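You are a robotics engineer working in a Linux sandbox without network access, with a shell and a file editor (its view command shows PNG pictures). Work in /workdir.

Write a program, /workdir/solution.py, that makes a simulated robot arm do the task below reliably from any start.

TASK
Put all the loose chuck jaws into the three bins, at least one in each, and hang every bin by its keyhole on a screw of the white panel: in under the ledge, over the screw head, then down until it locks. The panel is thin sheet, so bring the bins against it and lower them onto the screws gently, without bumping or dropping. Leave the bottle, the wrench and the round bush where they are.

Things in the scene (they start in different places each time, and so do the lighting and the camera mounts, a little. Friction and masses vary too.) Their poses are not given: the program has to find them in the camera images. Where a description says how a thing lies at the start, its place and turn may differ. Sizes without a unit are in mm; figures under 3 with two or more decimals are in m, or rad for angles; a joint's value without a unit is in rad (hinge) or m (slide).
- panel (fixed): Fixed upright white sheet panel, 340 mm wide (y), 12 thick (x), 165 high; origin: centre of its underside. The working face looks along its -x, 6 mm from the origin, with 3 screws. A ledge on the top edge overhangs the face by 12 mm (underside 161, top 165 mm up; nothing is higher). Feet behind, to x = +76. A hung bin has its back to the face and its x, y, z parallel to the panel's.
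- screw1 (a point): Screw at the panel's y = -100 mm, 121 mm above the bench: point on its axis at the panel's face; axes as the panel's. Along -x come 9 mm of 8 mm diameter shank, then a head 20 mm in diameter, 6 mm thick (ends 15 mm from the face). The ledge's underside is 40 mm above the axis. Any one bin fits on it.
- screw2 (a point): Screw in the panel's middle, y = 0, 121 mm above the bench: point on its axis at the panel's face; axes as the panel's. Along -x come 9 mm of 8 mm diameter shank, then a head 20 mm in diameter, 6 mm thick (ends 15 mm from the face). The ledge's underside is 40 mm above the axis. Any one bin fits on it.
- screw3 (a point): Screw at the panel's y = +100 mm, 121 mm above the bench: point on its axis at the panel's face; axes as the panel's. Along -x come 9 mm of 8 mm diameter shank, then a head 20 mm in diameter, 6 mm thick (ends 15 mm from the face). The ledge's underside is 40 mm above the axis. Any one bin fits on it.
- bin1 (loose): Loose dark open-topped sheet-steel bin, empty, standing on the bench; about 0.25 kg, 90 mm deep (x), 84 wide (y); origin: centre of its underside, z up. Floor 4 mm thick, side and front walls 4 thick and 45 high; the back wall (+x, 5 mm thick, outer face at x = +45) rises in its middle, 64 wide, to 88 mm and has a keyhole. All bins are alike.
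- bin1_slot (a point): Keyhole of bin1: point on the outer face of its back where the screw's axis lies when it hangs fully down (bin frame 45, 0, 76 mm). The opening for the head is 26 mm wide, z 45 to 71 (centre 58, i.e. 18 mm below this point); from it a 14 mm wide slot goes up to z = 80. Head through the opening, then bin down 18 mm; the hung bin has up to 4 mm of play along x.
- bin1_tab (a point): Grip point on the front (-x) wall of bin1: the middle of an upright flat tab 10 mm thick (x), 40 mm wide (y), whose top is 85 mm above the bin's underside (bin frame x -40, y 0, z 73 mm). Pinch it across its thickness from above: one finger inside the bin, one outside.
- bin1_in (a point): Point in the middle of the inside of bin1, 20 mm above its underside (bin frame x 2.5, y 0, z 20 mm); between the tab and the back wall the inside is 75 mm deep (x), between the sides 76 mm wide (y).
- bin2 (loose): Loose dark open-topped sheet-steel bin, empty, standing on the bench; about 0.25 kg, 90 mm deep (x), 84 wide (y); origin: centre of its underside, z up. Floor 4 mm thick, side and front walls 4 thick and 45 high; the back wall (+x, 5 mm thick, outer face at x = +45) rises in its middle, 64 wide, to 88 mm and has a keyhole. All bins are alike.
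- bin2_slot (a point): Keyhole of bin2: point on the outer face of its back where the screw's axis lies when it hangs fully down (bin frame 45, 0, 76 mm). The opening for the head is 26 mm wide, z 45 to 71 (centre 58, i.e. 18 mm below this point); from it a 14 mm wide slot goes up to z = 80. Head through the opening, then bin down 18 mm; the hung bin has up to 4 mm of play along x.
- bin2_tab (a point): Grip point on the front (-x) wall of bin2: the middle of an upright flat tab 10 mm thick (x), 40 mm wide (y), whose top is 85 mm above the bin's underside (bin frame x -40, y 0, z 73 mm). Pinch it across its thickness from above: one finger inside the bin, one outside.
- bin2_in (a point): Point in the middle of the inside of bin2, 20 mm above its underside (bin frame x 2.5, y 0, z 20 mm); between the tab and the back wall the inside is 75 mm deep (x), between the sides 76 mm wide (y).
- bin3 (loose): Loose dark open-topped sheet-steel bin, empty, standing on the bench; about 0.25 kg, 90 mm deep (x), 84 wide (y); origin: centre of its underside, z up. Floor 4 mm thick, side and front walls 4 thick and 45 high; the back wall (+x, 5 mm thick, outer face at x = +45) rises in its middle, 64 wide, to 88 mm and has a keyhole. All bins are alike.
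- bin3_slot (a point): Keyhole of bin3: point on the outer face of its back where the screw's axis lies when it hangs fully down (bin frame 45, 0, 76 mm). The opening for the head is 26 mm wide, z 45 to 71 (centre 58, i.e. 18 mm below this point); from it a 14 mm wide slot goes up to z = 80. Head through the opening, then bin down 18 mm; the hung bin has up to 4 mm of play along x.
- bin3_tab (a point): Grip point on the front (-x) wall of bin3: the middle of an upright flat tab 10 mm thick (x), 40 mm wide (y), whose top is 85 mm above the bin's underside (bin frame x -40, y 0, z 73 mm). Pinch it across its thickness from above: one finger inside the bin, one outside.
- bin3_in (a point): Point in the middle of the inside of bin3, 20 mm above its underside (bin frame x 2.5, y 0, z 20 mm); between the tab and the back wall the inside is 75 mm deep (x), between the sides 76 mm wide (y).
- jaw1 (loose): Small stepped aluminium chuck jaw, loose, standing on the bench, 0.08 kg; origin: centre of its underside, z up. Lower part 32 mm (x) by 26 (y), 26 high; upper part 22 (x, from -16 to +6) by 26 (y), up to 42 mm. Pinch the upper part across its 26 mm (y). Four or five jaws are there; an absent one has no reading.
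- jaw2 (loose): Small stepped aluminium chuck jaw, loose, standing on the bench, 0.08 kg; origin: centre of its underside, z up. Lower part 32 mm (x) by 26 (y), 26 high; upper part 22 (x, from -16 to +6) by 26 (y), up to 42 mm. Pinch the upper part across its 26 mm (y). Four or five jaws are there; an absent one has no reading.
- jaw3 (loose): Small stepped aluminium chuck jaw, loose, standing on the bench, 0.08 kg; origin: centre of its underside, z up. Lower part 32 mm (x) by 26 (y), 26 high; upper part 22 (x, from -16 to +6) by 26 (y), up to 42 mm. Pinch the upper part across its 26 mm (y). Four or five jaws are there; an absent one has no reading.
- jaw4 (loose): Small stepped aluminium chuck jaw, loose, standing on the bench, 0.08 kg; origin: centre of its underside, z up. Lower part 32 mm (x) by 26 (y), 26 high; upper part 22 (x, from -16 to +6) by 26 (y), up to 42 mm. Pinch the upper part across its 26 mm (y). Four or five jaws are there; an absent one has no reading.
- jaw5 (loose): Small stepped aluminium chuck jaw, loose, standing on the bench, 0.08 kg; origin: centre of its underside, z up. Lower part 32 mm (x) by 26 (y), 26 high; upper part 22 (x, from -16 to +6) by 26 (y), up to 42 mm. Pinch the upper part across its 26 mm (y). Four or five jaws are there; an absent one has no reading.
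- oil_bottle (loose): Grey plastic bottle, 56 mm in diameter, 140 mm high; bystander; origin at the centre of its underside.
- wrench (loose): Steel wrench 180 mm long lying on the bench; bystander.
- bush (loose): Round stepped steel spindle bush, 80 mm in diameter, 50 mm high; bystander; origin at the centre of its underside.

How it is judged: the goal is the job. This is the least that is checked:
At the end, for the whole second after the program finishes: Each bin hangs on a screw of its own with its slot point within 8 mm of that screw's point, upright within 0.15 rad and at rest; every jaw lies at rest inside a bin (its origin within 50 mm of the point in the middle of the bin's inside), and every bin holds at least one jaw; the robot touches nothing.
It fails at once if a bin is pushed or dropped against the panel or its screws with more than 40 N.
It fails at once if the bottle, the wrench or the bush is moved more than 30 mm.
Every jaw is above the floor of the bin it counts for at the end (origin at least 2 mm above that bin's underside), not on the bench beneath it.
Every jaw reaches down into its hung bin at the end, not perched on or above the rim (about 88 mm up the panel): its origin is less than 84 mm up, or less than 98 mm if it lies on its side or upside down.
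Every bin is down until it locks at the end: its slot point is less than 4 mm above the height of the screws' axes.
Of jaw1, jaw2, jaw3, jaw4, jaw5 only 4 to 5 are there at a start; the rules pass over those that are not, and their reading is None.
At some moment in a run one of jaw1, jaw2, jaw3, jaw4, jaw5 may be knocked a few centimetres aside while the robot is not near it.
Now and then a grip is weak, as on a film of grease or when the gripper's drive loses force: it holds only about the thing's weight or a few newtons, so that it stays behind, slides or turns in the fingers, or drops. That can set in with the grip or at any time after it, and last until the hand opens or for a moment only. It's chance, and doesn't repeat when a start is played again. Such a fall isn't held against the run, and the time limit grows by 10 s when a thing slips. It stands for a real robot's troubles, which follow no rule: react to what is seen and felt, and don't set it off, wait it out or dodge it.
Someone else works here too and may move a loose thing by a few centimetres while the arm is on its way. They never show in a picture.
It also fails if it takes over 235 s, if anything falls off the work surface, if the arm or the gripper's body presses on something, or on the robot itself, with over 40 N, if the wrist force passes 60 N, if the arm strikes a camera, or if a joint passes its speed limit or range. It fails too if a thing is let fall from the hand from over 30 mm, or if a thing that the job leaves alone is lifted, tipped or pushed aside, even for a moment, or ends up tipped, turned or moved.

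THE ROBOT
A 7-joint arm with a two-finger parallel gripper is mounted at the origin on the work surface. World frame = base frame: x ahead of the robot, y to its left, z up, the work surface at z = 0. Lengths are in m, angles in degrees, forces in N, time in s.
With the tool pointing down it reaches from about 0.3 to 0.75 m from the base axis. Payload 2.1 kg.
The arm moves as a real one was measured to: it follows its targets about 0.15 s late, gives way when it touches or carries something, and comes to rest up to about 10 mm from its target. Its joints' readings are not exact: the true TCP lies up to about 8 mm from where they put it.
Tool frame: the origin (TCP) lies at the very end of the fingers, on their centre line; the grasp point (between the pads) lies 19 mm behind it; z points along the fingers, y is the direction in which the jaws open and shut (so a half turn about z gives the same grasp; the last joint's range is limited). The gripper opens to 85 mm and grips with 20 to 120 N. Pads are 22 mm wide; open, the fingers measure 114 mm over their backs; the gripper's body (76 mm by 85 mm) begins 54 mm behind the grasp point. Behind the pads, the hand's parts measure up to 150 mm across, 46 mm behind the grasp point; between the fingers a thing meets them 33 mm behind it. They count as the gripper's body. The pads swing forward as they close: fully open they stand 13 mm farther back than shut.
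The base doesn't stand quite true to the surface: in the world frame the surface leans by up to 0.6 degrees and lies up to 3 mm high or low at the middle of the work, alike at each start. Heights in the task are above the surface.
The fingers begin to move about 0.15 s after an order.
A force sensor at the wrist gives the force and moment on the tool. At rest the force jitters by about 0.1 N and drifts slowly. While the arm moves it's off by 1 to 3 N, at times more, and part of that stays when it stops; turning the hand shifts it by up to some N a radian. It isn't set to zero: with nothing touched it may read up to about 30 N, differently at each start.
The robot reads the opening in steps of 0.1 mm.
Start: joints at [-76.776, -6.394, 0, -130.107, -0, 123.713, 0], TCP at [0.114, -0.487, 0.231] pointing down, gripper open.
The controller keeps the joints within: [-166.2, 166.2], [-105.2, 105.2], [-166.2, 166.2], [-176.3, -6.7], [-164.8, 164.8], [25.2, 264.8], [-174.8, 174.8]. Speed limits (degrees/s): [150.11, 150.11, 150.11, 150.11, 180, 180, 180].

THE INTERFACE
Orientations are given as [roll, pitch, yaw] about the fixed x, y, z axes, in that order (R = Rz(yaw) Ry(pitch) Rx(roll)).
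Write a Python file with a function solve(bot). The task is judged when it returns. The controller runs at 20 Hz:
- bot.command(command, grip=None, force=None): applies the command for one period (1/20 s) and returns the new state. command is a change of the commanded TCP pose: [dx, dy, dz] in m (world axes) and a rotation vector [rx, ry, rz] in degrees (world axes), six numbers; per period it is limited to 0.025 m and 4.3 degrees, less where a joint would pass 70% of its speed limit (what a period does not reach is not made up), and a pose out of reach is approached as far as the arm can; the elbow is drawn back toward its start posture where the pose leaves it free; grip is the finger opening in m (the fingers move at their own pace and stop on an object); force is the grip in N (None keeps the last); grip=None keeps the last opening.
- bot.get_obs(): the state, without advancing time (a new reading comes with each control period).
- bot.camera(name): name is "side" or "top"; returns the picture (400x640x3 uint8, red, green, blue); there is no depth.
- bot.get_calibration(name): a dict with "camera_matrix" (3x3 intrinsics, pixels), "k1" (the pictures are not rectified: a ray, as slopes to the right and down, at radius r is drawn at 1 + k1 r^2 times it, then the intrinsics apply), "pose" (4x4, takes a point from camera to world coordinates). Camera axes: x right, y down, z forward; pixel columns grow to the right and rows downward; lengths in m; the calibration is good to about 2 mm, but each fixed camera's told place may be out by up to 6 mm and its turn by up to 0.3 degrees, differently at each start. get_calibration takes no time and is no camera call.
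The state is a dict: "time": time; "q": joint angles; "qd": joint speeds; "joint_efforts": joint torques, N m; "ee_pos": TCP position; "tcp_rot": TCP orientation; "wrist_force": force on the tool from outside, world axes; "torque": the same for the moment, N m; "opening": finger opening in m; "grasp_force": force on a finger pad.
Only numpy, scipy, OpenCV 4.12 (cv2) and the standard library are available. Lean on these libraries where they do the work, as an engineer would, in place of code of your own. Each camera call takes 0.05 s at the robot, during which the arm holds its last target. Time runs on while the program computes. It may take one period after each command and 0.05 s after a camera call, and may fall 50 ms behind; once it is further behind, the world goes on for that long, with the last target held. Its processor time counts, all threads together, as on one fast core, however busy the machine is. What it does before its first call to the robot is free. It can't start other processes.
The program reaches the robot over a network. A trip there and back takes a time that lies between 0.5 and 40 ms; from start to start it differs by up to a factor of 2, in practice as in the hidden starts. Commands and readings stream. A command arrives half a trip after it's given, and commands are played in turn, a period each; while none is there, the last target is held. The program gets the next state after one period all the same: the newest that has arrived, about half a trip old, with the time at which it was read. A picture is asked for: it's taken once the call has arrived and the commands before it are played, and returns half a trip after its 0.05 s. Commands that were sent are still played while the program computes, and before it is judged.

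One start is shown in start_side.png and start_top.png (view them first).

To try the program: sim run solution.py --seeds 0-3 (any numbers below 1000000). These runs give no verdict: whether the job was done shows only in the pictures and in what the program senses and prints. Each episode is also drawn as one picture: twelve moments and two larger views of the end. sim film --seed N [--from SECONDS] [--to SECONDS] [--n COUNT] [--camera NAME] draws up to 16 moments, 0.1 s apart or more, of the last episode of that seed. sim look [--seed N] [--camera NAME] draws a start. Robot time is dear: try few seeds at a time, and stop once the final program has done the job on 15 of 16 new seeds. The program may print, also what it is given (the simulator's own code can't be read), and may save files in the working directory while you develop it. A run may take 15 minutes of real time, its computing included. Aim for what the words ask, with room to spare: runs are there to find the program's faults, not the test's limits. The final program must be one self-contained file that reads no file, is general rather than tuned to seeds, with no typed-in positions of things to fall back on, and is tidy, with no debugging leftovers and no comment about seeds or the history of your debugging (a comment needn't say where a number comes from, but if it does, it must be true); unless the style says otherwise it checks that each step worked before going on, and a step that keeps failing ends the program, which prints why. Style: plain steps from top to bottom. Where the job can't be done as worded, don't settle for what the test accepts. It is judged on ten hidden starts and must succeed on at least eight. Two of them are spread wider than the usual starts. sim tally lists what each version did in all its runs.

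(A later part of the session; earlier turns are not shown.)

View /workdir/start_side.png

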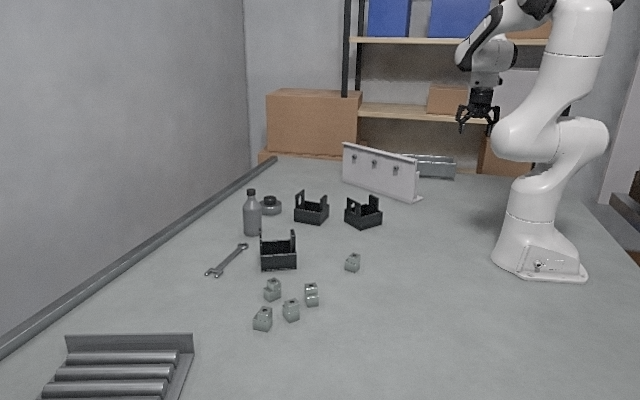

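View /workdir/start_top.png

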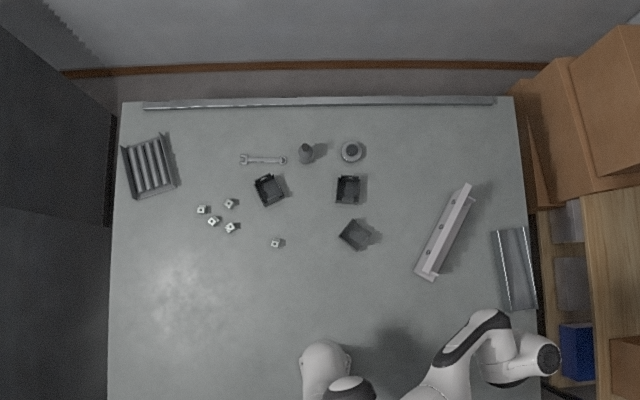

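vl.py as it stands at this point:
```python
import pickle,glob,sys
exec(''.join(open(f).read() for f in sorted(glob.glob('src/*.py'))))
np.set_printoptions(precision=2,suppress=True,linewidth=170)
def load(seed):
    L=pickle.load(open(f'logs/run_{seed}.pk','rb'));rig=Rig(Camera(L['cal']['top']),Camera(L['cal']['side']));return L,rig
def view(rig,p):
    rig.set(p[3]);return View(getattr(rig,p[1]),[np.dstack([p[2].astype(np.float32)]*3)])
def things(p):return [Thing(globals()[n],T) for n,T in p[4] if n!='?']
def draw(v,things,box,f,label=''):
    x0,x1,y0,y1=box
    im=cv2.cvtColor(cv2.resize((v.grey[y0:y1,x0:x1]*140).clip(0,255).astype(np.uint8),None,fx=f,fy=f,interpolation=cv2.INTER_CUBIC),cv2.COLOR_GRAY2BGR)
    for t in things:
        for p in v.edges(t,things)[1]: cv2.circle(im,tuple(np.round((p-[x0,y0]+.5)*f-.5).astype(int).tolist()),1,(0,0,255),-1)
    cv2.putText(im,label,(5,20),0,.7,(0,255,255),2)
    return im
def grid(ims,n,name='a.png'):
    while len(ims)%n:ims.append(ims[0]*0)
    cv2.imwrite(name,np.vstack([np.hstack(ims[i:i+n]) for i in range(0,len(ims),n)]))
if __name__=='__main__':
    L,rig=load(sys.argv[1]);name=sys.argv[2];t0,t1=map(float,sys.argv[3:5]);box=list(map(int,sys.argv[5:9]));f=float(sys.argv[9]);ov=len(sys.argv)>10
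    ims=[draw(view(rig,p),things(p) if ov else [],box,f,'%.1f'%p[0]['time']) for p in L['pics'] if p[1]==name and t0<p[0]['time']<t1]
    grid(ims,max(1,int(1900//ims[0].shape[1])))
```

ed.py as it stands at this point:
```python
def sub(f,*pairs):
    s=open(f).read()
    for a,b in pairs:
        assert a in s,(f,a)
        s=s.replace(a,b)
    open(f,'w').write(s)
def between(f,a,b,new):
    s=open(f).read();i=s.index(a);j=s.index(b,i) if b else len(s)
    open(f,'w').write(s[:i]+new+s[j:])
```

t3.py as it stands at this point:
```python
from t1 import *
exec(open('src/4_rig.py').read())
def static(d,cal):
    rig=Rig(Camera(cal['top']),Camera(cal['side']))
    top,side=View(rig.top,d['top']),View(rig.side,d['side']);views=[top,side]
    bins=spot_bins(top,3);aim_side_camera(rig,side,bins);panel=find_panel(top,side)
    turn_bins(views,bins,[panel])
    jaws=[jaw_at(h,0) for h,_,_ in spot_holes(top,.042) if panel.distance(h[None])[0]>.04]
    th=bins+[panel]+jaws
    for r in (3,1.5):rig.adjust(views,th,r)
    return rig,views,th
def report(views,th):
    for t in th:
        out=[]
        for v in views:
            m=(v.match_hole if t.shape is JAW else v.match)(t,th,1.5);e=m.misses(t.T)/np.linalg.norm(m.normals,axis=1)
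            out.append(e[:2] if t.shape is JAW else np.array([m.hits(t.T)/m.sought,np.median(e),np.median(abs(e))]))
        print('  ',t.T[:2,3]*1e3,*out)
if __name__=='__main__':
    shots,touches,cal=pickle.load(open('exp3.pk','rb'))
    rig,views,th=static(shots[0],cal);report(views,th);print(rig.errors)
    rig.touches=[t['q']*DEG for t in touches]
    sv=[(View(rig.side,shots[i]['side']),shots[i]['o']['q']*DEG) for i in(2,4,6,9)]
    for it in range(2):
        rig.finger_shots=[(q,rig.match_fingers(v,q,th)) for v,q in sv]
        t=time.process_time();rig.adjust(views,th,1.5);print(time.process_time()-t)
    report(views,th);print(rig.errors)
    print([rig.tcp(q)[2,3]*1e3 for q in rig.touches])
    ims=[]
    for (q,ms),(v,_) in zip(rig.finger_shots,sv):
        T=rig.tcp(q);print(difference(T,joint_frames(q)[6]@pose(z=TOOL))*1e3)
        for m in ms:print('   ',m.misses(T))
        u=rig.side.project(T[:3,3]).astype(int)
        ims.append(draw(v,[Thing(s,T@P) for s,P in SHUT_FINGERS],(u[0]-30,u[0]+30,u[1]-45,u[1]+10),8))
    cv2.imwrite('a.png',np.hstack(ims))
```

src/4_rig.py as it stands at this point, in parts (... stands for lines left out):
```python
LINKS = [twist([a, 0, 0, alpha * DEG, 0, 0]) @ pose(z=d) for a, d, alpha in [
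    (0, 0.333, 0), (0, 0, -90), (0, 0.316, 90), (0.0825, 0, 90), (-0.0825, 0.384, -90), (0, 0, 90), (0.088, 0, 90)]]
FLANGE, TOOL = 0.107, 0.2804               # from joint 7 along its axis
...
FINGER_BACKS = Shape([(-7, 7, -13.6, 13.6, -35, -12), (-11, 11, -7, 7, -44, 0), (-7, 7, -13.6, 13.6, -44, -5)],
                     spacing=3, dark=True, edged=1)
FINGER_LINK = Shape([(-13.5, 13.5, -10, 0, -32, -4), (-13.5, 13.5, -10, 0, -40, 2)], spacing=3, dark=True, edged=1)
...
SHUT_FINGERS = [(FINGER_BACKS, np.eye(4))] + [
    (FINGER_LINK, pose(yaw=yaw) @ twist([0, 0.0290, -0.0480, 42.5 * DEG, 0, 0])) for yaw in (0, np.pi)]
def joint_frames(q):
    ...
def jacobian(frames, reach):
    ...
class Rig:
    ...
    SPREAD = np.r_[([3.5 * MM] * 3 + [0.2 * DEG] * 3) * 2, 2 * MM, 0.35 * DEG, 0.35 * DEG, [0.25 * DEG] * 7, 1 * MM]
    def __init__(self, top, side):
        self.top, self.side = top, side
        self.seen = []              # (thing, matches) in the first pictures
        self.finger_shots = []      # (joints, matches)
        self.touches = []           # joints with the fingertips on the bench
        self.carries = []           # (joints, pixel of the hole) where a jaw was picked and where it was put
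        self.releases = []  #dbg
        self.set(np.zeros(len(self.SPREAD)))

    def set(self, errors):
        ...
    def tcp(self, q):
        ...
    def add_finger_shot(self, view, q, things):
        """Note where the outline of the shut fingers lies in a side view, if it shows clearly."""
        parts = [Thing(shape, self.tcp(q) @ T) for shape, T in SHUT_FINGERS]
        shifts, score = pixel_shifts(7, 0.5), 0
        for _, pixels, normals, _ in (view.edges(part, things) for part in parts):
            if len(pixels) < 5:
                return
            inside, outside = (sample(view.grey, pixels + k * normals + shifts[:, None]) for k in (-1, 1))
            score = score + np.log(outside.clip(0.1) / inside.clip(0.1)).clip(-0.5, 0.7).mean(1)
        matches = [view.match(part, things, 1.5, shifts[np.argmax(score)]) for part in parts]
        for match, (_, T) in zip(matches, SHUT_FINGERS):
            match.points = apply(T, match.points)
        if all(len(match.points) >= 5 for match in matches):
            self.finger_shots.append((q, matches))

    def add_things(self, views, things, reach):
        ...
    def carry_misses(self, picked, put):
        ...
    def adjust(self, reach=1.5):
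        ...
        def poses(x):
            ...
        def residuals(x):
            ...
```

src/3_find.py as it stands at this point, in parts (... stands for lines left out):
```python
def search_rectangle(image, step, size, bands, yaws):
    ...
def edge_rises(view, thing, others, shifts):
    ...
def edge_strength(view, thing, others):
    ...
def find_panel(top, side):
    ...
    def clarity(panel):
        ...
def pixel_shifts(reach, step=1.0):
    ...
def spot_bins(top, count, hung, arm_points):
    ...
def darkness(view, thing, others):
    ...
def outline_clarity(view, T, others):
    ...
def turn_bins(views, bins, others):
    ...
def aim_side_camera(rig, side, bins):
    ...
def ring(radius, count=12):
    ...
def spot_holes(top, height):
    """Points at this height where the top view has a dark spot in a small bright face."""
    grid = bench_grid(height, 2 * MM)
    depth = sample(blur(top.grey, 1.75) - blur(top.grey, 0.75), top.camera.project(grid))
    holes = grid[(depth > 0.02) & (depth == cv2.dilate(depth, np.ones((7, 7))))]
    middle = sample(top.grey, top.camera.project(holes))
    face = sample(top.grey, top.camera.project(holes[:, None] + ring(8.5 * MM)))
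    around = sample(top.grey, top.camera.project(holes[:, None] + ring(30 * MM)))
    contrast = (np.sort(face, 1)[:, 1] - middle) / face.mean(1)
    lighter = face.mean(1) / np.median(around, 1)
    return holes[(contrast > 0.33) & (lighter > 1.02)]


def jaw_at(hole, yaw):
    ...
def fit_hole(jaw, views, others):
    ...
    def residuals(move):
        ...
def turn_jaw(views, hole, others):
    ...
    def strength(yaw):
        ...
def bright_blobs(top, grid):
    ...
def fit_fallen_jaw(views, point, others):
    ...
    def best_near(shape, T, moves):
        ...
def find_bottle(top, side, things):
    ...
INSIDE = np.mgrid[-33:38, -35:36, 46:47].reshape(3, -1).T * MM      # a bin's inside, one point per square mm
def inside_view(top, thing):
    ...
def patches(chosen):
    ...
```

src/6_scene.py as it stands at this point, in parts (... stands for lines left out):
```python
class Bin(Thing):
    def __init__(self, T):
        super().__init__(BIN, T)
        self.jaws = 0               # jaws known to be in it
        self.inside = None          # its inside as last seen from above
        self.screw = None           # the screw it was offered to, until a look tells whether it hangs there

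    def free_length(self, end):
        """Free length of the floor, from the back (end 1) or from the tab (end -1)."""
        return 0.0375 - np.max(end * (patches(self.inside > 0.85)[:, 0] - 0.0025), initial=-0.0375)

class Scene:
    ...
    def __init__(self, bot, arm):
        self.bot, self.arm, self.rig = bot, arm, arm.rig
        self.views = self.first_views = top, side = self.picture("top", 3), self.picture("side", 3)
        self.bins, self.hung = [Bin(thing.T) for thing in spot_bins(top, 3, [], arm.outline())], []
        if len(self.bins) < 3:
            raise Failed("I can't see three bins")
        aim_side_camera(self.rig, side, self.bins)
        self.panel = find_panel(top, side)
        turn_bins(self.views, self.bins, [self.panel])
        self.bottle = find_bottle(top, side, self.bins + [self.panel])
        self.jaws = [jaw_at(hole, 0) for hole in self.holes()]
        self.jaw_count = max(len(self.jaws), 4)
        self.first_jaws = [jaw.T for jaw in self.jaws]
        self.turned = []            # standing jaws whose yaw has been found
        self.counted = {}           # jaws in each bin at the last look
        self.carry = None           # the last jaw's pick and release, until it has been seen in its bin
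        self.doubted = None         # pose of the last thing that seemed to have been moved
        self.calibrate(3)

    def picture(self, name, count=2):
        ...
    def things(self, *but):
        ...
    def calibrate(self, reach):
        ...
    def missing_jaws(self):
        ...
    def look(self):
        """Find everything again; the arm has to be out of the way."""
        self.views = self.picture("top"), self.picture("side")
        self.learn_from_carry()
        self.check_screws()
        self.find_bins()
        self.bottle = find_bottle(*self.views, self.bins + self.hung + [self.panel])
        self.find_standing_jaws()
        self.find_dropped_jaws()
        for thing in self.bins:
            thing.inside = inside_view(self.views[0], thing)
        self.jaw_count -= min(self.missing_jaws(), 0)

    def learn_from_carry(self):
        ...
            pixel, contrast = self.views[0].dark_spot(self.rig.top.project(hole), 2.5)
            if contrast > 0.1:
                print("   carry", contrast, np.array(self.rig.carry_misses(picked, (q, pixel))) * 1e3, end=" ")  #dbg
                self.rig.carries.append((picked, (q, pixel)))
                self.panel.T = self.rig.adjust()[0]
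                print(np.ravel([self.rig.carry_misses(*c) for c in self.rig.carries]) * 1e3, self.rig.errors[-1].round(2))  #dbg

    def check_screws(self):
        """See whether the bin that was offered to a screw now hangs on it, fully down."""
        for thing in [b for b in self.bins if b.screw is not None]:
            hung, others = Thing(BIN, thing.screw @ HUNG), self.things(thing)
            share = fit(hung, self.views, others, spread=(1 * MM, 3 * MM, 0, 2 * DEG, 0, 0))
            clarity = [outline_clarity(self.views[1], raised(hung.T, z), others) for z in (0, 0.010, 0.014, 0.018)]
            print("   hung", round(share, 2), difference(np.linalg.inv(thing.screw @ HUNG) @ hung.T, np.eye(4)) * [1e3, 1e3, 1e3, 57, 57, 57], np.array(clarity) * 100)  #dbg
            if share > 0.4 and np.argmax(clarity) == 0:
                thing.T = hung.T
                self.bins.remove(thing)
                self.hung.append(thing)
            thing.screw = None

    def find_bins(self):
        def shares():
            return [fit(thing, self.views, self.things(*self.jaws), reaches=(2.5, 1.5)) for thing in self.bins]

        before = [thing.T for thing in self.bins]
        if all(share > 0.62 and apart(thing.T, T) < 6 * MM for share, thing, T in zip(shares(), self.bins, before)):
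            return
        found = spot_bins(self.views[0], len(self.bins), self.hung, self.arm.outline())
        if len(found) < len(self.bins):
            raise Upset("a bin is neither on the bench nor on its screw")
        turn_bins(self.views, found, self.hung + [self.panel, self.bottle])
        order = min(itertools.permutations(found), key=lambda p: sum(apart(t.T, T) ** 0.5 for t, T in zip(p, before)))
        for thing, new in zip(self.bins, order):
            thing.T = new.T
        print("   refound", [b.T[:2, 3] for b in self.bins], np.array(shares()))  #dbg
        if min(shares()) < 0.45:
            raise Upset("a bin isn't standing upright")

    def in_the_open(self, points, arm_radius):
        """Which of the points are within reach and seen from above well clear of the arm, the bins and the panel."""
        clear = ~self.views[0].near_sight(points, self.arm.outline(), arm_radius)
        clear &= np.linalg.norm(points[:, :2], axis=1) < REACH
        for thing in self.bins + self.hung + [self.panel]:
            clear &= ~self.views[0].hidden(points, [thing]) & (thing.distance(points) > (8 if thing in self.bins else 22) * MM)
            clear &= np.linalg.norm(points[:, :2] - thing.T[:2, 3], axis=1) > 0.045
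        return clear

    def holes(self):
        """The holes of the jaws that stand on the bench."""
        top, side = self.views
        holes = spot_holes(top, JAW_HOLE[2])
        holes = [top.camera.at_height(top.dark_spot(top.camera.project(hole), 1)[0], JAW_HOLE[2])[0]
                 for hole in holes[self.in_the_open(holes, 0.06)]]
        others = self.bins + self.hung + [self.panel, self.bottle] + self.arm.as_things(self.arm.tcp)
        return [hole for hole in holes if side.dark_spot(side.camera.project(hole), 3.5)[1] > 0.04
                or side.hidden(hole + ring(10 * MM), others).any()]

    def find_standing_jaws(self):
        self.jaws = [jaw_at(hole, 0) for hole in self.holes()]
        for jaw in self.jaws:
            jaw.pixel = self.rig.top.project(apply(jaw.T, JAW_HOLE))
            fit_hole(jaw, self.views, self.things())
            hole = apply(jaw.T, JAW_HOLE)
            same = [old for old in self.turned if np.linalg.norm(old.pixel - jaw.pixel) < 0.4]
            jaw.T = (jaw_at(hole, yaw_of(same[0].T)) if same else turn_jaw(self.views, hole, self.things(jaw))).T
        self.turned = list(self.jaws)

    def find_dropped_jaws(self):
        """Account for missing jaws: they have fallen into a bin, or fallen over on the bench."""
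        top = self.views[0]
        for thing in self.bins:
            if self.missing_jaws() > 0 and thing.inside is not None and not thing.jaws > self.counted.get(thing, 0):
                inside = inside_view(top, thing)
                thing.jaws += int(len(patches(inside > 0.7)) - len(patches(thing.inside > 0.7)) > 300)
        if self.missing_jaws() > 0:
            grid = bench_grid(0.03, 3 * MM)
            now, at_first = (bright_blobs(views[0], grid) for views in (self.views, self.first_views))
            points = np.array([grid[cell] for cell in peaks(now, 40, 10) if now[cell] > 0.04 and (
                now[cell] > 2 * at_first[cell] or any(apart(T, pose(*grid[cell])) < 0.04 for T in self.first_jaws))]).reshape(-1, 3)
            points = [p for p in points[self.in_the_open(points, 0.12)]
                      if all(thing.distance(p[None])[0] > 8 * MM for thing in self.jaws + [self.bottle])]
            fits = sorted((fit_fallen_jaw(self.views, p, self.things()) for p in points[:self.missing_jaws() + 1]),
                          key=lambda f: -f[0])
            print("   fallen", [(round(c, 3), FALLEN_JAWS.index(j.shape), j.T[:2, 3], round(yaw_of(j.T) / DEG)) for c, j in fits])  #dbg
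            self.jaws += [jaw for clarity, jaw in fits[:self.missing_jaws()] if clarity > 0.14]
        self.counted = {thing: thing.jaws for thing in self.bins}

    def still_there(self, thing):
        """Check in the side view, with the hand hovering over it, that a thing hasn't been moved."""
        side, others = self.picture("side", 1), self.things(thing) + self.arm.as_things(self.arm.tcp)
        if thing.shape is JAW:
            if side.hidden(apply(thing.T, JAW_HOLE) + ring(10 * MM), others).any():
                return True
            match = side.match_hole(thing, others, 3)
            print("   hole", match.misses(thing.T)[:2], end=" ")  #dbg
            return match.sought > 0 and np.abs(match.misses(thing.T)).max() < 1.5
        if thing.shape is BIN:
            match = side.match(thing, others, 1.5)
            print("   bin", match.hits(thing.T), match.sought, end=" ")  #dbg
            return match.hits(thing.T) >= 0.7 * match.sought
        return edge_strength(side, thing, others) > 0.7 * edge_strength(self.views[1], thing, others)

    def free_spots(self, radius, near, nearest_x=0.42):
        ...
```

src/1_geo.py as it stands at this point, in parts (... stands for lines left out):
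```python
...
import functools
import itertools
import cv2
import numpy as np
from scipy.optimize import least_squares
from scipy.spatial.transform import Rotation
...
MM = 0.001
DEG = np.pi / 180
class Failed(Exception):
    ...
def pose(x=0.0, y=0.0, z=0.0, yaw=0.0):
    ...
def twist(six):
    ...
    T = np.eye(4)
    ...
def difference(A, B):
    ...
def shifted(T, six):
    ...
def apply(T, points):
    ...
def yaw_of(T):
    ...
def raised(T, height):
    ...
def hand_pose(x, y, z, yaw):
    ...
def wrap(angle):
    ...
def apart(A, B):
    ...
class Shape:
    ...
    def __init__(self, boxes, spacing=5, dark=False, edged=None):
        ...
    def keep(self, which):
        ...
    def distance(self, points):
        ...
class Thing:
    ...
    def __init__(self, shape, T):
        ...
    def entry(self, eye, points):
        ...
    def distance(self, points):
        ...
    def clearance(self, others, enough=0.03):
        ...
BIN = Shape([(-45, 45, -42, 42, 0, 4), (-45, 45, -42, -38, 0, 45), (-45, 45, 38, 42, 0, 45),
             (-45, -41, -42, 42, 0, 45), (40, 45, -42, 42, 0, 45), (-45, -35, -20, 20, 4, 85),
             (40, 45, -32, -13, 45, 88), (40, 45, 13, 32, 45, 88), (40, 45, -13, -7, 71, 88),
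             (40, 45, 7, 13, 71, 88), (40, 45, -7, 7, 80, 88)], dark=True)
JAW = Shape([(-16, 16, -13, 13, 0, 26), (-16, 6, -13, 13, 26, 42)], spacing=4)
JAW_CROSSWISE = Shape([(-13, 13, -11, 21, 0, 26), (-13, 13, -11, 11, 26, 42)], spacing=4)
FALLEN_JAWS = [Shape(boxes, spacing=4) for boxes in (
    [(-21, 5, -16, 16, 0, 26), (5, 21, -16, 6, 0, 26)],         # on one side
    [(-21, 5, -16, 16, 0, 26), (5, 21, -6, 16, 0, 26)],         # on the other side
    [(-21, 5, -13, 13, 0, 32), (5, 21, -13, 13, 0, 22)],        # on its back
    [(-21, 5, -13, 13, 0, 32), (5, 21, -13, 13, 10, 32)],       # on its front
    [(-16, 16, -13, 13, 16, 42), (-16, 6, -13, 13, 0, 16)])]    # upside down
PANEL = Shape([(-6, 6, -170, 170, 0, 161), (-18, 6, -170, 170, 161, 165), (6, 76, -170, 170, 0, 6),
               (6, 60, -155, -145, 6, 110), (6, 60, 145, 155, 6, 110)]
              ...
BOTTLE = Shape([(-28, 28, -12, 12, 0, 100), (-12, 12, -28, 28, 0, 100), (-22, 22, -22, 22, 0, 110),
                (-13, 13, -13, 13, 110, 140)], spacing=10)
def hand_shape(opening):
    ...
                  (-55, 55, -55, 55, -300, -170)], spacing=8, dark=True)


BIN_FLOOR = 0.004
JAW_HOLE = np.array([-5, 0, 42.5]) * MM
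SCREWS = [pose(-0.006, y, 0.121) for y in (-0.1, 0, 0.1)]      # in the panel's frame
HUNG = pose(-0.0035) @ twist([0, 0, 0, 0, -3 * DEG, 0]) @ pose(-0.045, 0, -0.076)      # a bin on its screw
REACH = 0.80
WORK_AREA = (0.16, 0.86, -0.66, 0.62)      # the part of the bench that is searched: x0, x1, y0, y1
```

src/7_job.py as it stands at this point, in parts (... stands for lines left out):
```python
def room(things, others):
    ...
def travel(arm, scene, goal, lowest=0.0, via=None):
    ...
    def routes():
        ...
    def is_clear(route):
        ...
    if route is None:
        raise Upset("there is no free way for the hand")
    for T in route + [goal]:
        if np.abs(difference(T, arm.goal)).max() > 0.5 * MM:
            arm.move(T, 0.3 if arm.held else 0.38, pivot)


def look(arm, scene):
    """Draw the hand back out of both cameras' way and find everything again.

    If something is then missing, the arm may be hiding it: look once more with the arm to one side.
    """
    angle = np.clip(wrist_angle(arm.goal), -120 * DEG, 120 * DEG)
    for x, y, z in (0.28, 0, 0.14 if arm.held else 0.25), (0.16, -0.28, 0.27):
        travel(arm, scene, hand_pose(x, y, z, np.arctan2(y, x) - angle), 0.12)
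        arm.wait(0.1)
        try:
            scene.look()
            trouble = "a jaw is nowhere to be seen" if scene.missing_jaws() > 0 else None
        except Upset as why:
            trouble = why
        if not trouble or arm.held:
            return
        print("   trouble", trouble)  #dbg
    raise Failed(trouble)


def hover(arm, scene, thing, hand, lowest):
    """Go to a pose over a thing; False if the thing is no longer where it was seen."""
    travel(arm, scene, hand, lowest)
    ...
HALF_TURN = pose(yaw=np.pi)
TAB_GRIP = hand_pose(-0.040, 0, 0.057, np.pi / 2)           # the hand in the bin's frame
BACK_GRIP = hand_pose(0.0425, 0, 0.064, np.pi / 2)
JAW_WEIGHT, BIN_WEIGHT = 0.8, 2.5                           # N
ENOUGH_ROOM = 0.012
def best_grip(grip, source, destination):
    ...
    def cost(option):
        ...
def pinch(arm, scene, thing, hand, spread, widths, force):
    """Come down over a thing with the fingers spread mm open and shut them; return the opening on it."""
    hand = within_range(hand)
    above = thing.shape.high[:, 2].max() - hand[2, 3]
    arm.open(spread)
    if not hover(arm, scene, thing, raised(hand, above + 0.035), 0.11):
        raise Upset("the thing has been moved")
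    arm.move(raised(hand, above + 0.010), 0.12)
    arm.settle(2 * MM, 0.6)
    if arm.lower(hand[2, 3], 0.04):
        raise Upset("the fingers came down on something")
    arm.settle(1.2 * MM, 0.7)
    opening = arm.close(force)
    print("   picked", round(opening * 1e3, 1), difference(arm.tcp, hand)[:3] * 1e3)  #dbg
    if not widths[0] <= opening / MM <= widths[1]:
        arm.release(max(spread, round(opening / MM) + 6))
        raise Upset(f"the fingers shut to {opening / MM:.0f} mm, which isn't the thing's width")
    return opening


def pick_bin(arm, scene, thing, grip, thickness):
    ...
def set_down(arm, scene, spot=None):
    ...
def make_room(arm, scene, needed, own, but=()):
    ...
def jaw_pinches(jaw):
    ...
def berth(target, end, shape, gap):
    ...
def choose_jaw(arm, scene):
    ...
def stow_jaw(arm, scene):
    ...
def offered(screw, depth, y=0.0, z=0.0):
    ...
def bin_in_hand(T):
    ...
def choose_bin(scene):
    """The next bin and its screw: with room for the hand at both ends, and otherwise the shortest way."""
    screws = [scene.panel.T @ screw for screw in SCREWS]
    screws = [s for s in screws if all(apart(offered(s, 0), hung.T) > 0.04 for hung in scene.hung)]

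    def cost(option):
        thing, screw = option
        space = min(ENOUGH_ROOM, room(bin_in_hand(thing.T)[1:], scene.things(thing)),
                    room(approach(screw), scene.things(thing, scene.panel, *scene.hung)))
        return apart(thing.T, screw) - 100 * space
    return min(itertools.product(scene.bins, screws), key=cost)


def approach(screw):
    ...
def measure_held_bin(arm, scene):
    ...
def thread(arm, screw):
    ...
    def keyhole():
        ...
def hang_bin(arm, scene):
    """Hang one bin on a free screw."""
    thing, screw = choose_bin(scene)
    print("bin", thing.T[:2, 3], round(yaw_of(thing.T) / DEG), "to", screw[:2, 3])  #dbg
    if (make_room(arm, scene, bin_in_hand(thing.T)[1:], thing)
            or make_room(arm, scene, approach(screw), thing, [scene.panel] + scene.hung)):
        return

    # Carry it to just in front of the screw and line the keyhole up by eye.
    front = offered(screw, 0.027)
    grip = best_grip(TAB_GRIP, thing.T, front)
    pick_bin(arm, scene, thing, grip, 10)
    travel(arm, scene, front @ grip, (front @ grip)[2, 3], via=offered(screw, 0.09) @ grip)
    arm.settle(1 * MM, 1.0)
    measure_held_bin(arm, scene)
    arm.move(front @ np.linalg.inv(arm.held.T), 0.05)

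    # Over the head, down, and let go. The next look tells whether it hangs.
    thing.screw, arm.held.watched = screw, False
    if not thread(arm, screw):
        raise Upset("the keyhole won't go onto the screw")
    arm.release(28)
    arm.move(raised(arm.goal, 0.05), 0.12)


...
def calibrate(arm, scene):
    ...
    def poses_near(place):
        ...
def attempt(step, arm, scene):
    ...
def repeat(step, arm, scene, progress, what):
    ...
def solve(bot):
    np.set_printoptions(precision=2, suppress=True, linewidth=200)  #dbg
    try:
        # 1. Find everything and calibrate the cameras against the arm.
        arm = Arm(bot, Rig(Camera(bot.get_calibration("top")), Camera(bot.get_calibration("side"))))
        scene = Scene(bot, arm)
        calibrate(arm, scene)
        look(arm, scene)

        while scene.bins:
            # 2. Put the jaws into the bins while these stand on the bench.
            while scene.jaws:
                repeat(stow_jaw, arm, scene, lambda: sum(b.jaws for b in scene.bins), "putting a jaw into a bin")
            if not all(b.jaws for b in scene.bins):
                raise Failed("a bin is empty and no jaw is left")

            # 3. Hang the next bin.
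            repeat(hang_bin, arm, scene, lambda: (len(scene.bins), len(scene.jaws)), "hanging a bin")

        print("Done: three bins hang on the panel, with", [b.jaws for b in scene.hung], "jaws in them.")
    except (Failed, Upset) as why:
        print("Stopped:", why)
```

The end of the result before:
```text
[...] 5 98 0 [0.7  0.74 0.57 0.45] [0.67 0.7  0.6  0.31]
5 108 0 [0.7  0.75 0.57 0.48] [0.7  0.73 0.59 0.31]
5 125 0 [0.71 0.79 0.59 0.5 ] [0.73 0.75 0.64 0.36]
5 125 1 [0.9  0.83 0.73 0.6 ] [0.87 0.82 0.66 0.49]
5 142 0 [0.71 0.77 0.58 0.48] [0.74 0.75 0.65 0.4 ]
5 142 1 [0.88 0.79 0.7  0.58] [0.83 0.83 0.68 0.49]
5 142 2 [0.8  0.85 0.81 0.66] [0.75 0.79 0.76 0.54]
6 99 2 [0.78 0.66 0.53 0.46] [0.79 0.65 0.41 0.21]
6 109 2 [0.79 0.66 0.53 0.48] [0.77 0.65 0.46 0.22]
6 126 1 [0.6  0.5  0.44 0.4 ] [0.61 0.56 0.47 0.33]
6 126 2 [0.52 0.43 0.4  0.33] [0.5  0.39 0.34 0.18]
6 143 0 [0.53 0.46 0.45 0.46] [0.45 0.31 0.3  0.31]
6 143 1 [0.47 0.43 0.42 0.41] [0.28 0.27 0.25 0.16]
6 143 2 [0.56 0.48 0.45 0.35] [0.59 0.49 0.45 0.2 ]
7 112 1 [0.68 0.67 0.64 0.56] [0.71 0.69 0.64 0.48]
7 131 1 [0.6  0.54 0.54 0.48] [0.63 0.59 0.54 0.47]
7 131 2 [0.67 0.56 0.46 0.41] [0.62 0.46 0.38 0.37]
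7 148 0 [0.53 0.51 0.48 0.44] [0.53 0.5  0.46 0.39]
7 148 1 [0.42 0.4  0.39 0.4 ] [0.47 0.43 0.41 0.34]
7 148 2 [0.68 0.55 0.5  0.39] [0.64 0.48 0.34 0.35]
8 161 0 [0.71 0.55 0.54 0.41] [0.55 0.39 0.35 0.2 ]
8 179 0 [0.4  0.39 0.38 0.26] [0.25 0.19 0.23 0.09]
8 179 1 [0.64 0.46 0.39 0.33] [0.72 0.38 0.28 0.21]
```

```bash
cd /workdir; export OMP_NUM_THREADS=1; cat > t9.py <<'E'
from vl import *
for s in sys.argv[1:]:
    L,rig=load(s);P=L['pics']
    for i,p in enumerate(P):
        if p[1]!='top' or not p[4]:continue
        top=view(rig,p);th=things(P[min(i+2,len(P)-1)])
        out=[]
        for b in th:
            if b.shape is BIN:
                ins=inside_view(top,b)
                out.append('%s%4d/%4d/%4d m%.2f'%('H' if b.T[2,3]>.02 else ' ',len(patches(ins>.55)),len(patches(ins>.7)),len(patches(ins>.85)),np.median(ins)))
        print(s,'%3d'%p[0]['time'],*out,sep='   ')
E
python t9.py 0 2 3 5 6 7 8 9
```

```text
0    21       0/   0/   0 m0.27       0/   0/   0 m0.34       0/   0/   0 m0.34
0    36     863/ 611/ 450 m0.26       0/   0/   0 m0.33       0/   0/   0 m0.33
0    51    1648/1313/1051 m0.26       0/   0/   0 m0.33       0/   0/   0 m0.36
0    67    1726/1318/1047 m0.27     950/ 720/ 451 m0.32       0/   0/   0 m0.33
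0    82    1689/1332/1062 m0.27     942/ 728/ 450 m0.32     968/ 801/ 682 m0.32
0    98    1708/1324/1039 m0.26     955/ 798/ 685 m0.32   H 877/ 717/ 552 m0.28
0   115    1699/1325/1040 m0.27   H 882/ 723/ 556 m0.29   H 969/ 881/ 699 m0.30
0   130    2034/1812/1583 m0.34   H 863/ 626/ 533 m0.27   H 972/ 894/ 704 m0.31
0   147    5041/5041/5041 m1.01   H 874/ 723/ 568 m0.28   H 982/ 904/ 722 m0.32
2    21       0/   0/   0 m0.28     200/   0/   0 m0.34       0/   0/   0 m0.36
2    34       0/   0/   0 m0.28     269/   0/   0 m0.34       0/   0/   0 m0.35
2    46       0/   0/   0 m0.28     410/   0/   0 m0.34       0/   0/   0 m0.36
2    61     842/ 635/ 530 m0.26     290/   0/   0 m0.34       0/   0/   0 m0.36
2    76    1288/ 950/ 572 m0.28     243/   0/   0 m0.34       0/   0/   0 m0.36
2    91    1300/ 961/ 654 m0.28     217/   0/   0 m0.34     937/ 845/ 758 m0.30
2   107    1290/ 947/ 661 m0.28     963/ 866/ 763 m0.27     946/ 869/ 755 m0.30
2   124     952/ 867/ 754 m0.27     942/ 875/ 748 m0.29   H1402/1119/ 838 m0.29
2   142     965/ 859/ 772 m0.27   H1378/1126/ 864 m0.29   H 735/ 574/ 402 m0.27
2   162    5041/5041/5041 m1.01   H1399/1138/ 870 m0.30   H 811/ 595/ 443 m0.30
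3    21       0/   0/   0 m0.31       0/   0/   0 m0.26      93/   0/   0 m0.32
3    37     852/ 759/ 591 m0.29       0/   0/   0 m0.26      93/   0/   0 m0.32
3    54    1716/1468/1176 m0.26       0/   0/   0 m0.26     172/   0/   0 m0.32
3    69    1678/1413/1149 m0.26     780/ 656/ 546 m0.24     195/   0/   0 m0.31
3    85    1724/1440/1173 m0.26    1585/1319/1058 m0.26      86/   0/   0 m0.31
3    95    1707/1441/1170 m0.25    1559/1296/1027 m0.26      93/   0/   0 m0.31
3   109    1718/1446/1171 m0.26    1576/1318/1039 m0.26     911/ 725/ 582 m0.29
3   126    1563/1296/1020 m0.26     907/ 736/ 594 m0.29   H1457/1038/ 724 m0.27
3   144     897/ 726/ 578 m0.29   H1461/1072/ 760 m0.27   H1553/1239/ 851 m0.24
3   154     926/ 738/ 602 m0.28   H1475/1088/ 748 m0.27   H1547/1248/ 880 m0.23
3   172    5041/5041/5041 m1.00   H1503/1160/ 809 m0.29   H1550/1228/ 875 m0.23
5    21       0/   0/   0 m0.29       0/   0/   0 m0.29       0/   0/   0 m0.38
5    35     748/ 630/ 551 m0.24       0/   0/   0 m0.29       0/   0/   0 m0.38
5    50    1426/1221/ 968 m0.24       0/   0/   0 m0.29       0/   0/   0 m0.38
5    66    1420/1209/ 951 m0.24       0/   0/   0 m0.29     923/ 792/ 668 m0.35
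5    80    1404/1218/ 952 m0.24     642/ 530/ 292 m0.28     918/ 793/ 688 m0.36
5    98    1430/1217/ 974 m0.24     618/ 491/ 225 m0.26   H 802/ 699/ 585 m0.31
5   107    1431/1222/ 990 m0.24     798/ 553/ 233 m0.29   H 798/ 697/ 562 m0.31
5   124    1425/1216/ 963 m0.24   H 805/ 703/ 592 m0.32   H 763/ 655/ 558 m0.29
5   141    5041/5041/5041 m0.99   H 805/ 704/ 602 m0.32   H 789/ 684/ 602 m0.30
6    21     971/   0/   0 m0.51       0/   0/   0 m0.48    1294/   0/   0 m0.51
6    36    1201/   0/   0 m0.52       0/   0/   0 m0.48    1354/1085/ 962 m0.50
6    52    1258/   0/   0 m0.51       0/   0/   0 m0.48    2412/2165/1940 m0.53
6    67    1668/ 829/ 681 m0.52     103/   0/   0 m0.49    2392/2167/1939 m0.54
6    82    1602/ 823/ 607 m0.51     973/ 800/ 624 m0.47    2397/2150/1926 m0.54
6    99    1026/ 839/ 677 m0.50    2385/2129/1929 m0.53   H2109/ 950/ 839 m0.52
6   108    1040/ 874/ 669 m0.48    2387/2142/1921 m0.53   H2218/ 951/ 845 m0.53
6   125    2346/2103/1821 m0.51   H2357/ 974/ 867 m0.55   H2697/1043/ 940 m0.58
6   142    5041/5041/5041 m0.99   H2302/ 981/ 875 m0.54   H2879/1083/ 950 m0.60
7    21       0/   0/   0 m0.31     455/   0/   0 m0.35    1059/   0/   0 m0.32
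7    36       0/   0/   0 m0.32     985/ 903/ 818 m0.32    1272/   0/   0 m0.32
7    51       0/   0/   0 m0.32    2051/1849/1646 m0.29    1237/   0/   0 m0.32
7    66       0/   0/   0 m0.32    2017/1819/1637 m0.27    1194/ 955/ 866 m0.28
7    81       0/   0/   0 m0.31    2018/1832/1639 m0.28    1884/1653/1504 m0.25
7    95     921/ 847/ 587 m0.25    2000/1814/1603 m0.26    1920/1681/1528 m0.24
7   112     915/ 840/ 601 m0.26    1898/1656/1485 m0.24   H1954/1737/1530 m0.25
7   130     915/ 839/ 592 m0.25   H1985/1772/1579 m0.26   H2045/1892/1673 m0.33
7   147    5041/5041/5041 m1.02   H1993/1798/1584 m0.27   H2048/1887/1672 m0.33
8    29       0/   0/   0 m0.30       0/   0/   0 m0.37       0/   0/   0 m0.32
8    44       0/   0/   0 m0.30     884/ 766/ 693 m0.32       0/   0/   0 m0.33
8    59       0/   0/   0 m0.30    1805/1581/1386 m0.29       0/   0/   0 m0.33
8    75     850/ 664/ 553 m0.30    1794/1587/1398 m0.29       0/   0/   0 m0.32
8    88     886/ 663/ 573 m0.30    1804/1583/1386 m0.29       0/   0/   0 m0.33
8   103    1831/1417/1092 m0.27    1804/1581/1397 m0.28       0/   0/   0 m0.33
8   113    1843/1400/1094 m0.27    1798/1582/1387 m0.28       0/   0/   0 m0.32
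8   124    1824/1409/1085 m0.27    1788/1585/1369 m0.28       0/   0/   0 m0.28
8   126    1923/1623/1187 m0.31    1865/1671/1472 m0.31       0/   0/   0 m0.34
8   142    1814/1398/1083 m0.26    1771/1569/1360 m0.28     830/ 535/ 224 m0.26
8   161    1773/1572/1360 m0.28     821/ 519/ 209 m0.26   H2007/1812/1556 m0.37
8   178    1792/1584/1375 m0.28    5041/5041/4066 m0.92   H2019/1818/1554 m0.38
9    20       0/   0/   0 m0.33       0/   0/   0 m0.33       0/   0/   0 m0.30
9    36       0/   0/   0 m0.32       0/   0/   0 m0.33     735/ 618/ 505 m0.26
9    46       0/   0/   0 m0.33       0/   0/   0 m0.33     731/ 617/ 505 m0.26
9    60       0/   0/   0 m0.33       0/   0/   0 m0.32    1438/1216/ 972 m0.23
9    74     810/ 613/ 486 m0.29       0/   0/   0 m0.32    1448/1206/ 966 m0.23
9    90    1745/1233/ 983 m0.26       0/   0/   0 m0.33    1434/1218/ 958 m0.22
9    93    1731/1224/ 943 m0.26       0/   0/   0 m0.32    1429/1213/ 951 m0.23
```

```bash
cd /workdir; export OMP_NUM_THREADS=1; cat > t10.py <<'E'
from vl import *
L,rig=load(sys.argv[1]);P=L['pics'];ims=[]
err=[p for p in P if p[1]=='top'][2][3]
for p in P[2:]:
    if p[1]=='top':break
    v=view(rig,p);rig.set(err);q=np.array(p[0]['q'])*DEG
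    parts=[Thing(s,rig.tcp(q)@T) for s,T in SHUT_FINGERS]
    c=np.round(v.camera.project(rig.tcp(q)[:3,3])).astype(int)
    ims.append(draw(v,parts+things(p),(c[0]-60,c[0]+60,c[1]-80,c[1]+30),5))
grid(ims,3)
E
python t10.py 9
```

View /workdir/a.png

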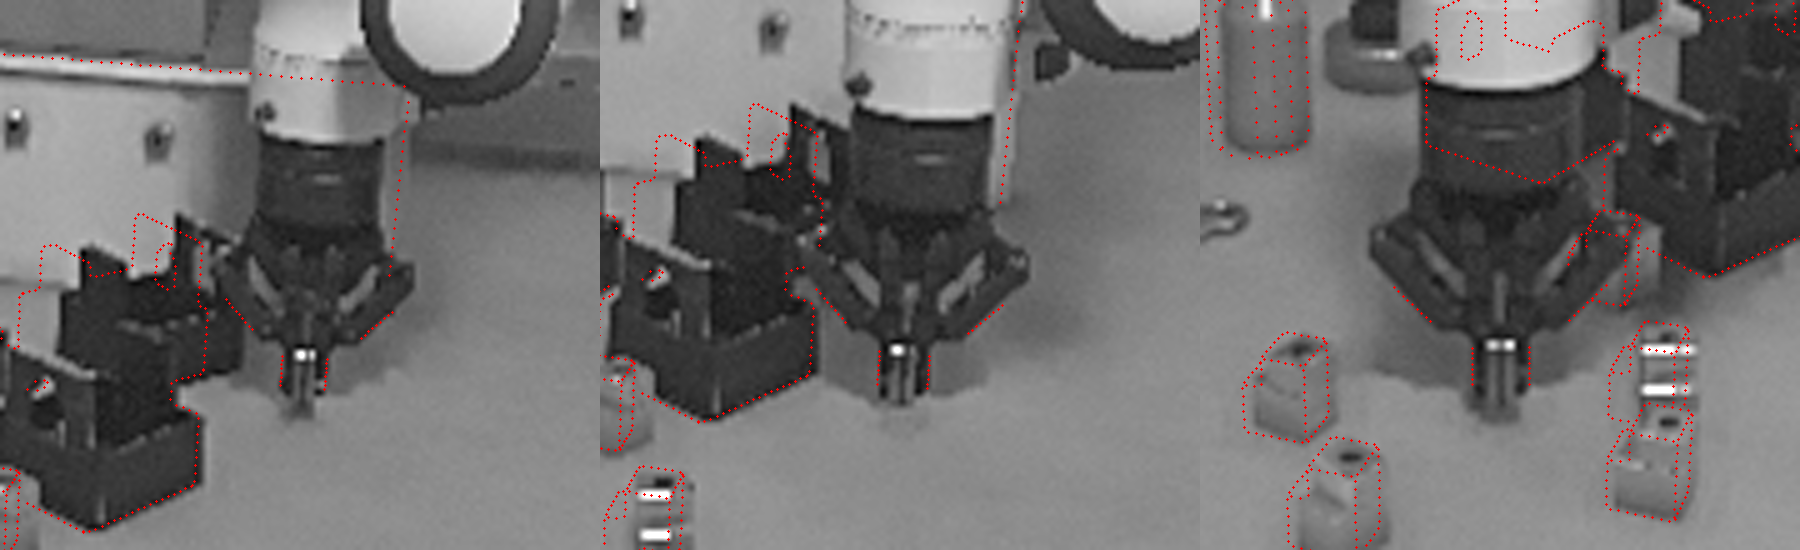

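```bash
cd /workdir; export OMP_NUM_THREADS=1; cat > t11.py <<'E'
from vl import *
for s in sys.argv[1:]:
  L,rig=load(s);P=L['pics']
  for p in P[2:]:
    if p[1]=='top':break
    view_=view(rig,p);q=np.array(p[0]['q'])*DEG
    parts=[Thing(sh,rig.tcp(q)@T) for sh,T in SHUT_FINGERS]
    shifts, score = pixel_shifts(7, 0.5), []
    for _, pixels, normals, _ in (view_.edges(part, things(p)) for part in parts):
        inside, outside = (sample(view_.grey, pixels + k * normals + shifts[:, None]) for k in (-1, 1))
        score.append(np.log(outside.clip(0.1) / inside.clip(0.1)).clip(-0.5, 0.7).mean(1))
    score=np.array(score);b=score.sum(0).argmax()
    ms=[view_.match(part, things(p), 1.5, shifts[b]) for part in parts]
    print(s,shifts[b],score[:,b],[(len(m.points),m.sought) for m in ms])
E
python t11.py 0 2 3 5 6 7 8 9
```

```text
0 [0.5 2. ] [0.66 0.7  0.7 ] [(16, 16), (9, 9), (9, 9)]
0 [1. 2.] [0.7 0.7 0.7] [(16, 16), (9, 9), (9, 9)]
0 [1.  1.5] [0.68 0.7  0.69] [(16, 16), (9, 9), (9, 9)]
2 [-1.5  1. ] [0.68 0.7  0.7 ] [(16, 16), (9, 9), (9, 9)]
2 [-1.5  0.5] [0.69 0.7  0.7 ] [(16, 16), (9, 9), (9, 9)]
2 [-1.5  1. ] [0.67 0.59 0.7 ] [(16, 16), (9, 9), (9, 9)]
3 [ 0.5 -0.5] [0.7 0.7 0.7] [(16, 16), (9, 9), (9, 9)]
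3 [1. 0.] [0.7 0.7 0.7] [(16, 16), (7, 7), (9, 9)]
3 [1. 0.] [0.7 0.7 0.7] [(16, 16), (9, 9), (9, 9)]
5 [1.5 0.5] [0.58 0.55 0.66] [(16, 16), (8, 9), (9, 9)]
5 [2.  0.5] [0.64 0.7  0.7 ] [(16, 16), (9, 9), (8, 8)]
5 [2.  0.5] [0.5 0.7 0.7] [(12, 16), (9, 9), (9, 9)]
6 [1. 0.] [0.7 0.7 0.7] [(16, 16), (9, 9), (9, 9)]
6 [1.5 0. ] [0.7 0.7 0.7] [(16, 16), (9, 9), (9, 9)]
6 [1.5 1. ] [0.7 0.7 0.7] [(16, 16), (9, 9), (9, 9)]
7 [0.5 1. ] [0.7 0.7 0.7] [(16, 16), (9, 9), (9, 9)]
7 [2. 1.] [0.7  0.69 0.7 ] [(16, 16), (9, 9), (9, 9)]
7 [2. 1.] [0.7 0.7 0.7] [(16, 16), (9, 9), (9, 9)]
8 [2.  0.5] [0.7  0.65 0.69] [(15, 15), (9, 9), (9, 9)]
8 [2. 0.] [0.68 0.7  0.7 ] [(16, 16), (9, 9), (9, 9)]
8 [2.5 0. ] [0.7 0.7 0.7] [(16, 16), (9, 9), (9, 9)]
8 [2.  0.5] [0.69 0.7  0.7 ] [(16, 16), (9, 9), (9, 9)]
9 [ 5.5 -4. ] [0.15 0.52 0.62] [(10, 16), (8, 9), (9, 9)]
9 [-0.5  1.5] [0.65 0.66 0.56] [(16, 16), (9, 9), (9, 9)]
9 [0.  2.5] [0.58 0.51 0.61] [(16, 16), (9, 9), (9, 9)]
```

```bash
cd /workdir; cat > e1.py <<'E'
from ed import *
sub('src/4_rig.py',
("shifts, score = pixel_shifts(7, 0.5), 0","shifts, contrasts = pixel_shifts(7, 0.5), []"),
("""            score = score + np.log(outside.clip(0.1) / inside.clip(0.1)).clip(-0.5, 0.7).mean(1)
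        matches = [view.match(part, things, 1.5, shifts[np.argmax(score)]) for part in parts]
""","""            contrasts.append(np.log(outside.clip(0.1) / inside.clip(0.1)).clip(-0.5, 0.7).mean(1))
        best = np.argmax(np.sum(contrasts, 0))
        matches = [view.match(part, things, 1.5, shifts[best]) for part in parts]
"""),
("if all(len(match.points) >= 5 for match in matches):","if np.min(contrasts, 0)[best] > 0.35 and all(len(match.points) >= 5 for match in matches):"),
("        self.releases = []  #dbg\n",""))
sub('src/3_find.py',
('''"""Points at this height where the top view has a dark spot in a small bright face."""''','''"""Points at this height where the top view has a dark spot in a small bright face, brightest face first."""'''),
("""    return holes[(contrast > 0.33) & (lighter > 1.02)]
""","""    order = np.argsort(-lighter)
    return holes[order][((contrast > 0.33) & (lighter > 1.02))[order]]
"""))
sub('src/6_scene.py',
("""        self.screw = None           # the screw it was offered to, until a look tells whether it hangs there
""","""        self.screw = None           # the screw it was offered to, until a look tells whether it hangs there
        self.seated = False         # whether that screw was felt to carry it

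    def looks_empty(self):
        return len(patches(self.inside > 0.7)) < 100
"""),
("""        self.jaws = [jaw_at(hole, 0) for hole in self.holes()]
        self.jaw_count = max(len(self.jaws), 4)
""","""        self.empty_places = []      # where there seemed to be a jaw, but the fingers shut on nothing
        self.jaws = [jaw_at(hole, 0) for hole in self.holes()]
        self.jaw_count = max(len(self.jaws), FEWEST_JAWS)
"""),
("""        self.find_standing_jaws()
        self.find_dropped_jaws()
        for thing in self.bins:
            thing.inside = inside_view(self.views[0], thing)
        self.jaw_count -= min(self.missing_jaws(), 0)
""","""        self.find_standing_jaws()
        self.count_jaws_in_bins()
        self.find_fallen_jaws()
        self.jaw_count = min(self.jaw_count - min(self.missing_jaws(), 0), MOST_JAWS)
"""),
("""        for thing in self.bins + self.hung + [self.panel]:
            clear &= ~self""","""        for T in self.empty_places:
            clear &= np.linalg.norm(points[:, :2] - T[:2, 3], axis=1) > 0.012
        for thing in self.bins + self.hung + [self.panel]:
            clear &= ~self"""),
)
between('src/6_scene.py',"    def check_screws","    def find_bins",'''    def check_screws(self):
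        """See whether the bin that was offered to a screw now hangs on it, rather than sits higher or on the bench."""
        for thing in [b for b in self.bins if b.screw is not None]:
            options = [Thing(BIN, raised(thing.screw @ HUNG, z)) for z in (0, 0.012, -0.045)]
            down, higher, on_bench = (fit(option, self.views, self.things(thing), spread=(MM, 3 * MM, 0, 2 * DEG, 0, 0))
                                      for option in options)
            print("   hung", np.array([down, higher, on_bench]), thing.seated)  #dbg
            if higher > max(down / 0.8, on_bench, 0.6):
                raise Failed("a bin is caught on its screw without being fully down")
            if down > (max(0.35, 0.8 * on_bench) if thing.seated else max(0.5, on_bench)):
                thing.T = options[0].T
                self.bins.remove(thing)
                self.hung.append(thing)
            thing.screw, thing.seated = None, False

''')
between('src/6_scene.py',"    def holes","    def find_standing_jaws",'''    def holes(self):
        """The holes of the jaws that stand on the bench."""
        top, side = self.views
        others = self.bins + self.hung + [self.panel, self.bottle] + self.arm.as_things(self.arm.tcp)
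        spots, holes = spot_holes(top, JAW_HOLE[2]), []
        for spot in spots[self.in_the_open(spots, 0.06)]:
            hole = top.camera.at_height(top.dark_spot(top.camera.project(spot), 1)[0], JAW_HOLE[2])[0]
            if any(np.linalg.norm(hole - other) < 0.020 for other in holes):
                continue                # a shadow beside a jaw
            if (side.dark_spot(side.camera.project(hole), 3.5)[1] > 0.04
                    or side.hidden(hole + ring(10 * MM), others).any()):
                holes.append(hole)
        return holes[:MOST_JAWS]

''')
between('src/6_scene.py',"    def find_dropped_jaws","    def still_there",'''    def count_jaws_in_bins(self):
        """Look into the bins: a jaw may have dropped into one, or may not be where it was put."""
        for thing in self.bins + self.hung:
            before, thing.inside = thing.inside, inside_view(self.views[0], thing)
            if thing.looks_empty():
                thing.jaws = 0
            elif before is not None and thing in self.bins and self.missing_jaws() > 0:
                gained = len(patches(thing.inside > 0.7)) - len(patches(before > 0.7))
                thing.jaws = max(thing.jaws, thing.counted + int(gained > 300))
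            thing.counted = thing.jaws

    def find_fallen_jaws(self):
        """If jaws are missing, look for them lying on the bench: at new bright spots, and where jaws stood at first."""
        missing = self.missing_jaws()
        if missing <= 0:
            return
        grid = bench_grid(0.03, 3 * MM)
        now, at_first = (bright_blobs(views[0], grid) for views in (self.views, self.first_views))
        likely = now > 2 * at_first
        for T in self.first_jaws:
            likely |= np.linalg.norm(grid[..., :2] - T[:2, 3], axis=2) < 0.04
        points = np.array([grid[cell] for cell in peaks(now, 40, 10) if now[cell] > 0.04 and likely[cell]]).reshape(-1, 3)
        points = [point for point in points[self.in_the_open(points, 0.12)]
                  if all(thing.distance(point[None])[0] > 8 * MM for thing in self.jaws + [self.bottle])]
        fits = [fit_fallen_jaw(self.views, point, self.things()) for point in points[:missing + 1]]
        print("   fallen", [(round(c, 3), FALLEN_JAWS.index(j.shape), j.T[:2, 3], round(yaw_of(j.T) / DEG)) for c, j in fits])  #dbg
        self.jaws += [jaw for clarity, jaw in sorted(fits, key=lambda f: -f[0])[:missing] if clarity > 0.17]

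''')
sub('src/6_scene.py',
("        self.counted = {}           # jaws in each bin at the last look\n",""),
("""        self.inside = None  ""","""        self.counted = 0            # jaws in it at the last look
        self.inside = None  """))
sub('src/1_geo.py',("REACH = 0.80\n","FEWEST_JAWS, MOST_JAWS = 4, 5\nREACH = 0.80\n"))
between('src/7_job.py',"def look(","def hover",'''def look(arm, scene):
    """Draw the hand back out of both cameras' way and find everything again.

    If something is then missing, the arm may be hiding it: look once more with the arm to one side.
    """
    angle = np.clip(wrist_angle(arm.goal), -120 * DEG, 120 * DEG)
    for x, y, z in (0.28, 0, 0.14 if arm.held else 0.25), (0.16, -0.28, 0.27):
        travel(arm, scene, hand_pose(x, y, z, np.arctan2(y, x) - angle), 0.12)
        arm.wait(0.1)
        trouble = scene.look()
        if arm.held or not trouble and (scene.jaws or scene.missing_jaws() <= 0):
            return
        print("   trouble", trouble, scene.missing_jaws())  #dbg
    if trouble:
        raise Failed(trouble)


''')
sub('src/6_scene.py',
('''        """Find everything again; the arm has to be out of the way."""''','''        """Find everything again, with the arm out of the way; if the bins can't be found, return why."""'''),
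("""        self.find_bins()
        self.bottle""","""        trouble = self.find_bins()
        if trouble:
            return trouble
        self.bottle"""),
("""        self.jaw_count = min(self.jaw_count - min(self.missing_jaws(), 0), MOST_JAWS)
""","""        self.jaw_count = min(self.jaw_count - min(self.missing_jaws(), 0), MOST_JAWS)
        return None
"""),
("""zip(shares(), self.bins, before)):
            return
""","""zip(shares(), self.bins, before)):
            return None
"""),
("""            raise Upset("a bin is neither on the bench nor on its screw")""","""            return "a bin is neither on the bench nor on its screw\""""),
("""        if min(shares()) < 0.45:
            raise Upset("a bin isn't standing upright")
""","""        return "a bin isn't standing upright" if min(shares()) < 0.45 else None
"""),
("    def find_bins(self):\n",'    def find_bins(self):\n        """Fit the bins where they were, or else search for them; if that fails, return why."""\n'))
sub('src/7_job.py',
("""    if not widths[0] <= opening / MM <= widths[1]:
""","""    if not widths[0] <= opening / MM <= widths[1]:
        if thing in scene.jaws and opening < 2 * MM:
            scene.empty_places.append(hand)
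"""),
("""    if not thread(arm, screw):
""","""    thing.seated = thread(arm, screw)
    if not thing.seated:
"""),
("""            if not all(b.jaws for b in scene.bins):
                raise Failed("a bin is empty and no jaw is left")
""","""            if not any(b.jaws for b in scene.bins):
                raise Failed("a bin is empty and no jaw is to be seen")
"""),
("return min(itertools.product(scene.bins, screws), key=cost)","return min(itertools.product([b for b in scene.bins if b.jaws], screws), key=cost)"),
("""The next bin and its screw:""","""The next filled bin and its screw:"""),
("""        print("Done: three""","""        # 4. The last look has to show a jaw in every bin and none left over.
        if scene.jaws or scene.missing_jaws() > 0 or not all(b.jaws for b in scene.hung):
            raise Failed("the bins hang, but not all the jaws that I saw are in them")
        print("Done: three"""),
)
E
python e1.py; cat src/*.py > /tmp/x.py; python -m pyflakes /tmp/x.py 2>&1 | head; python -c "import ast;ast.parse(open('/tmp/x.py').read())"
```

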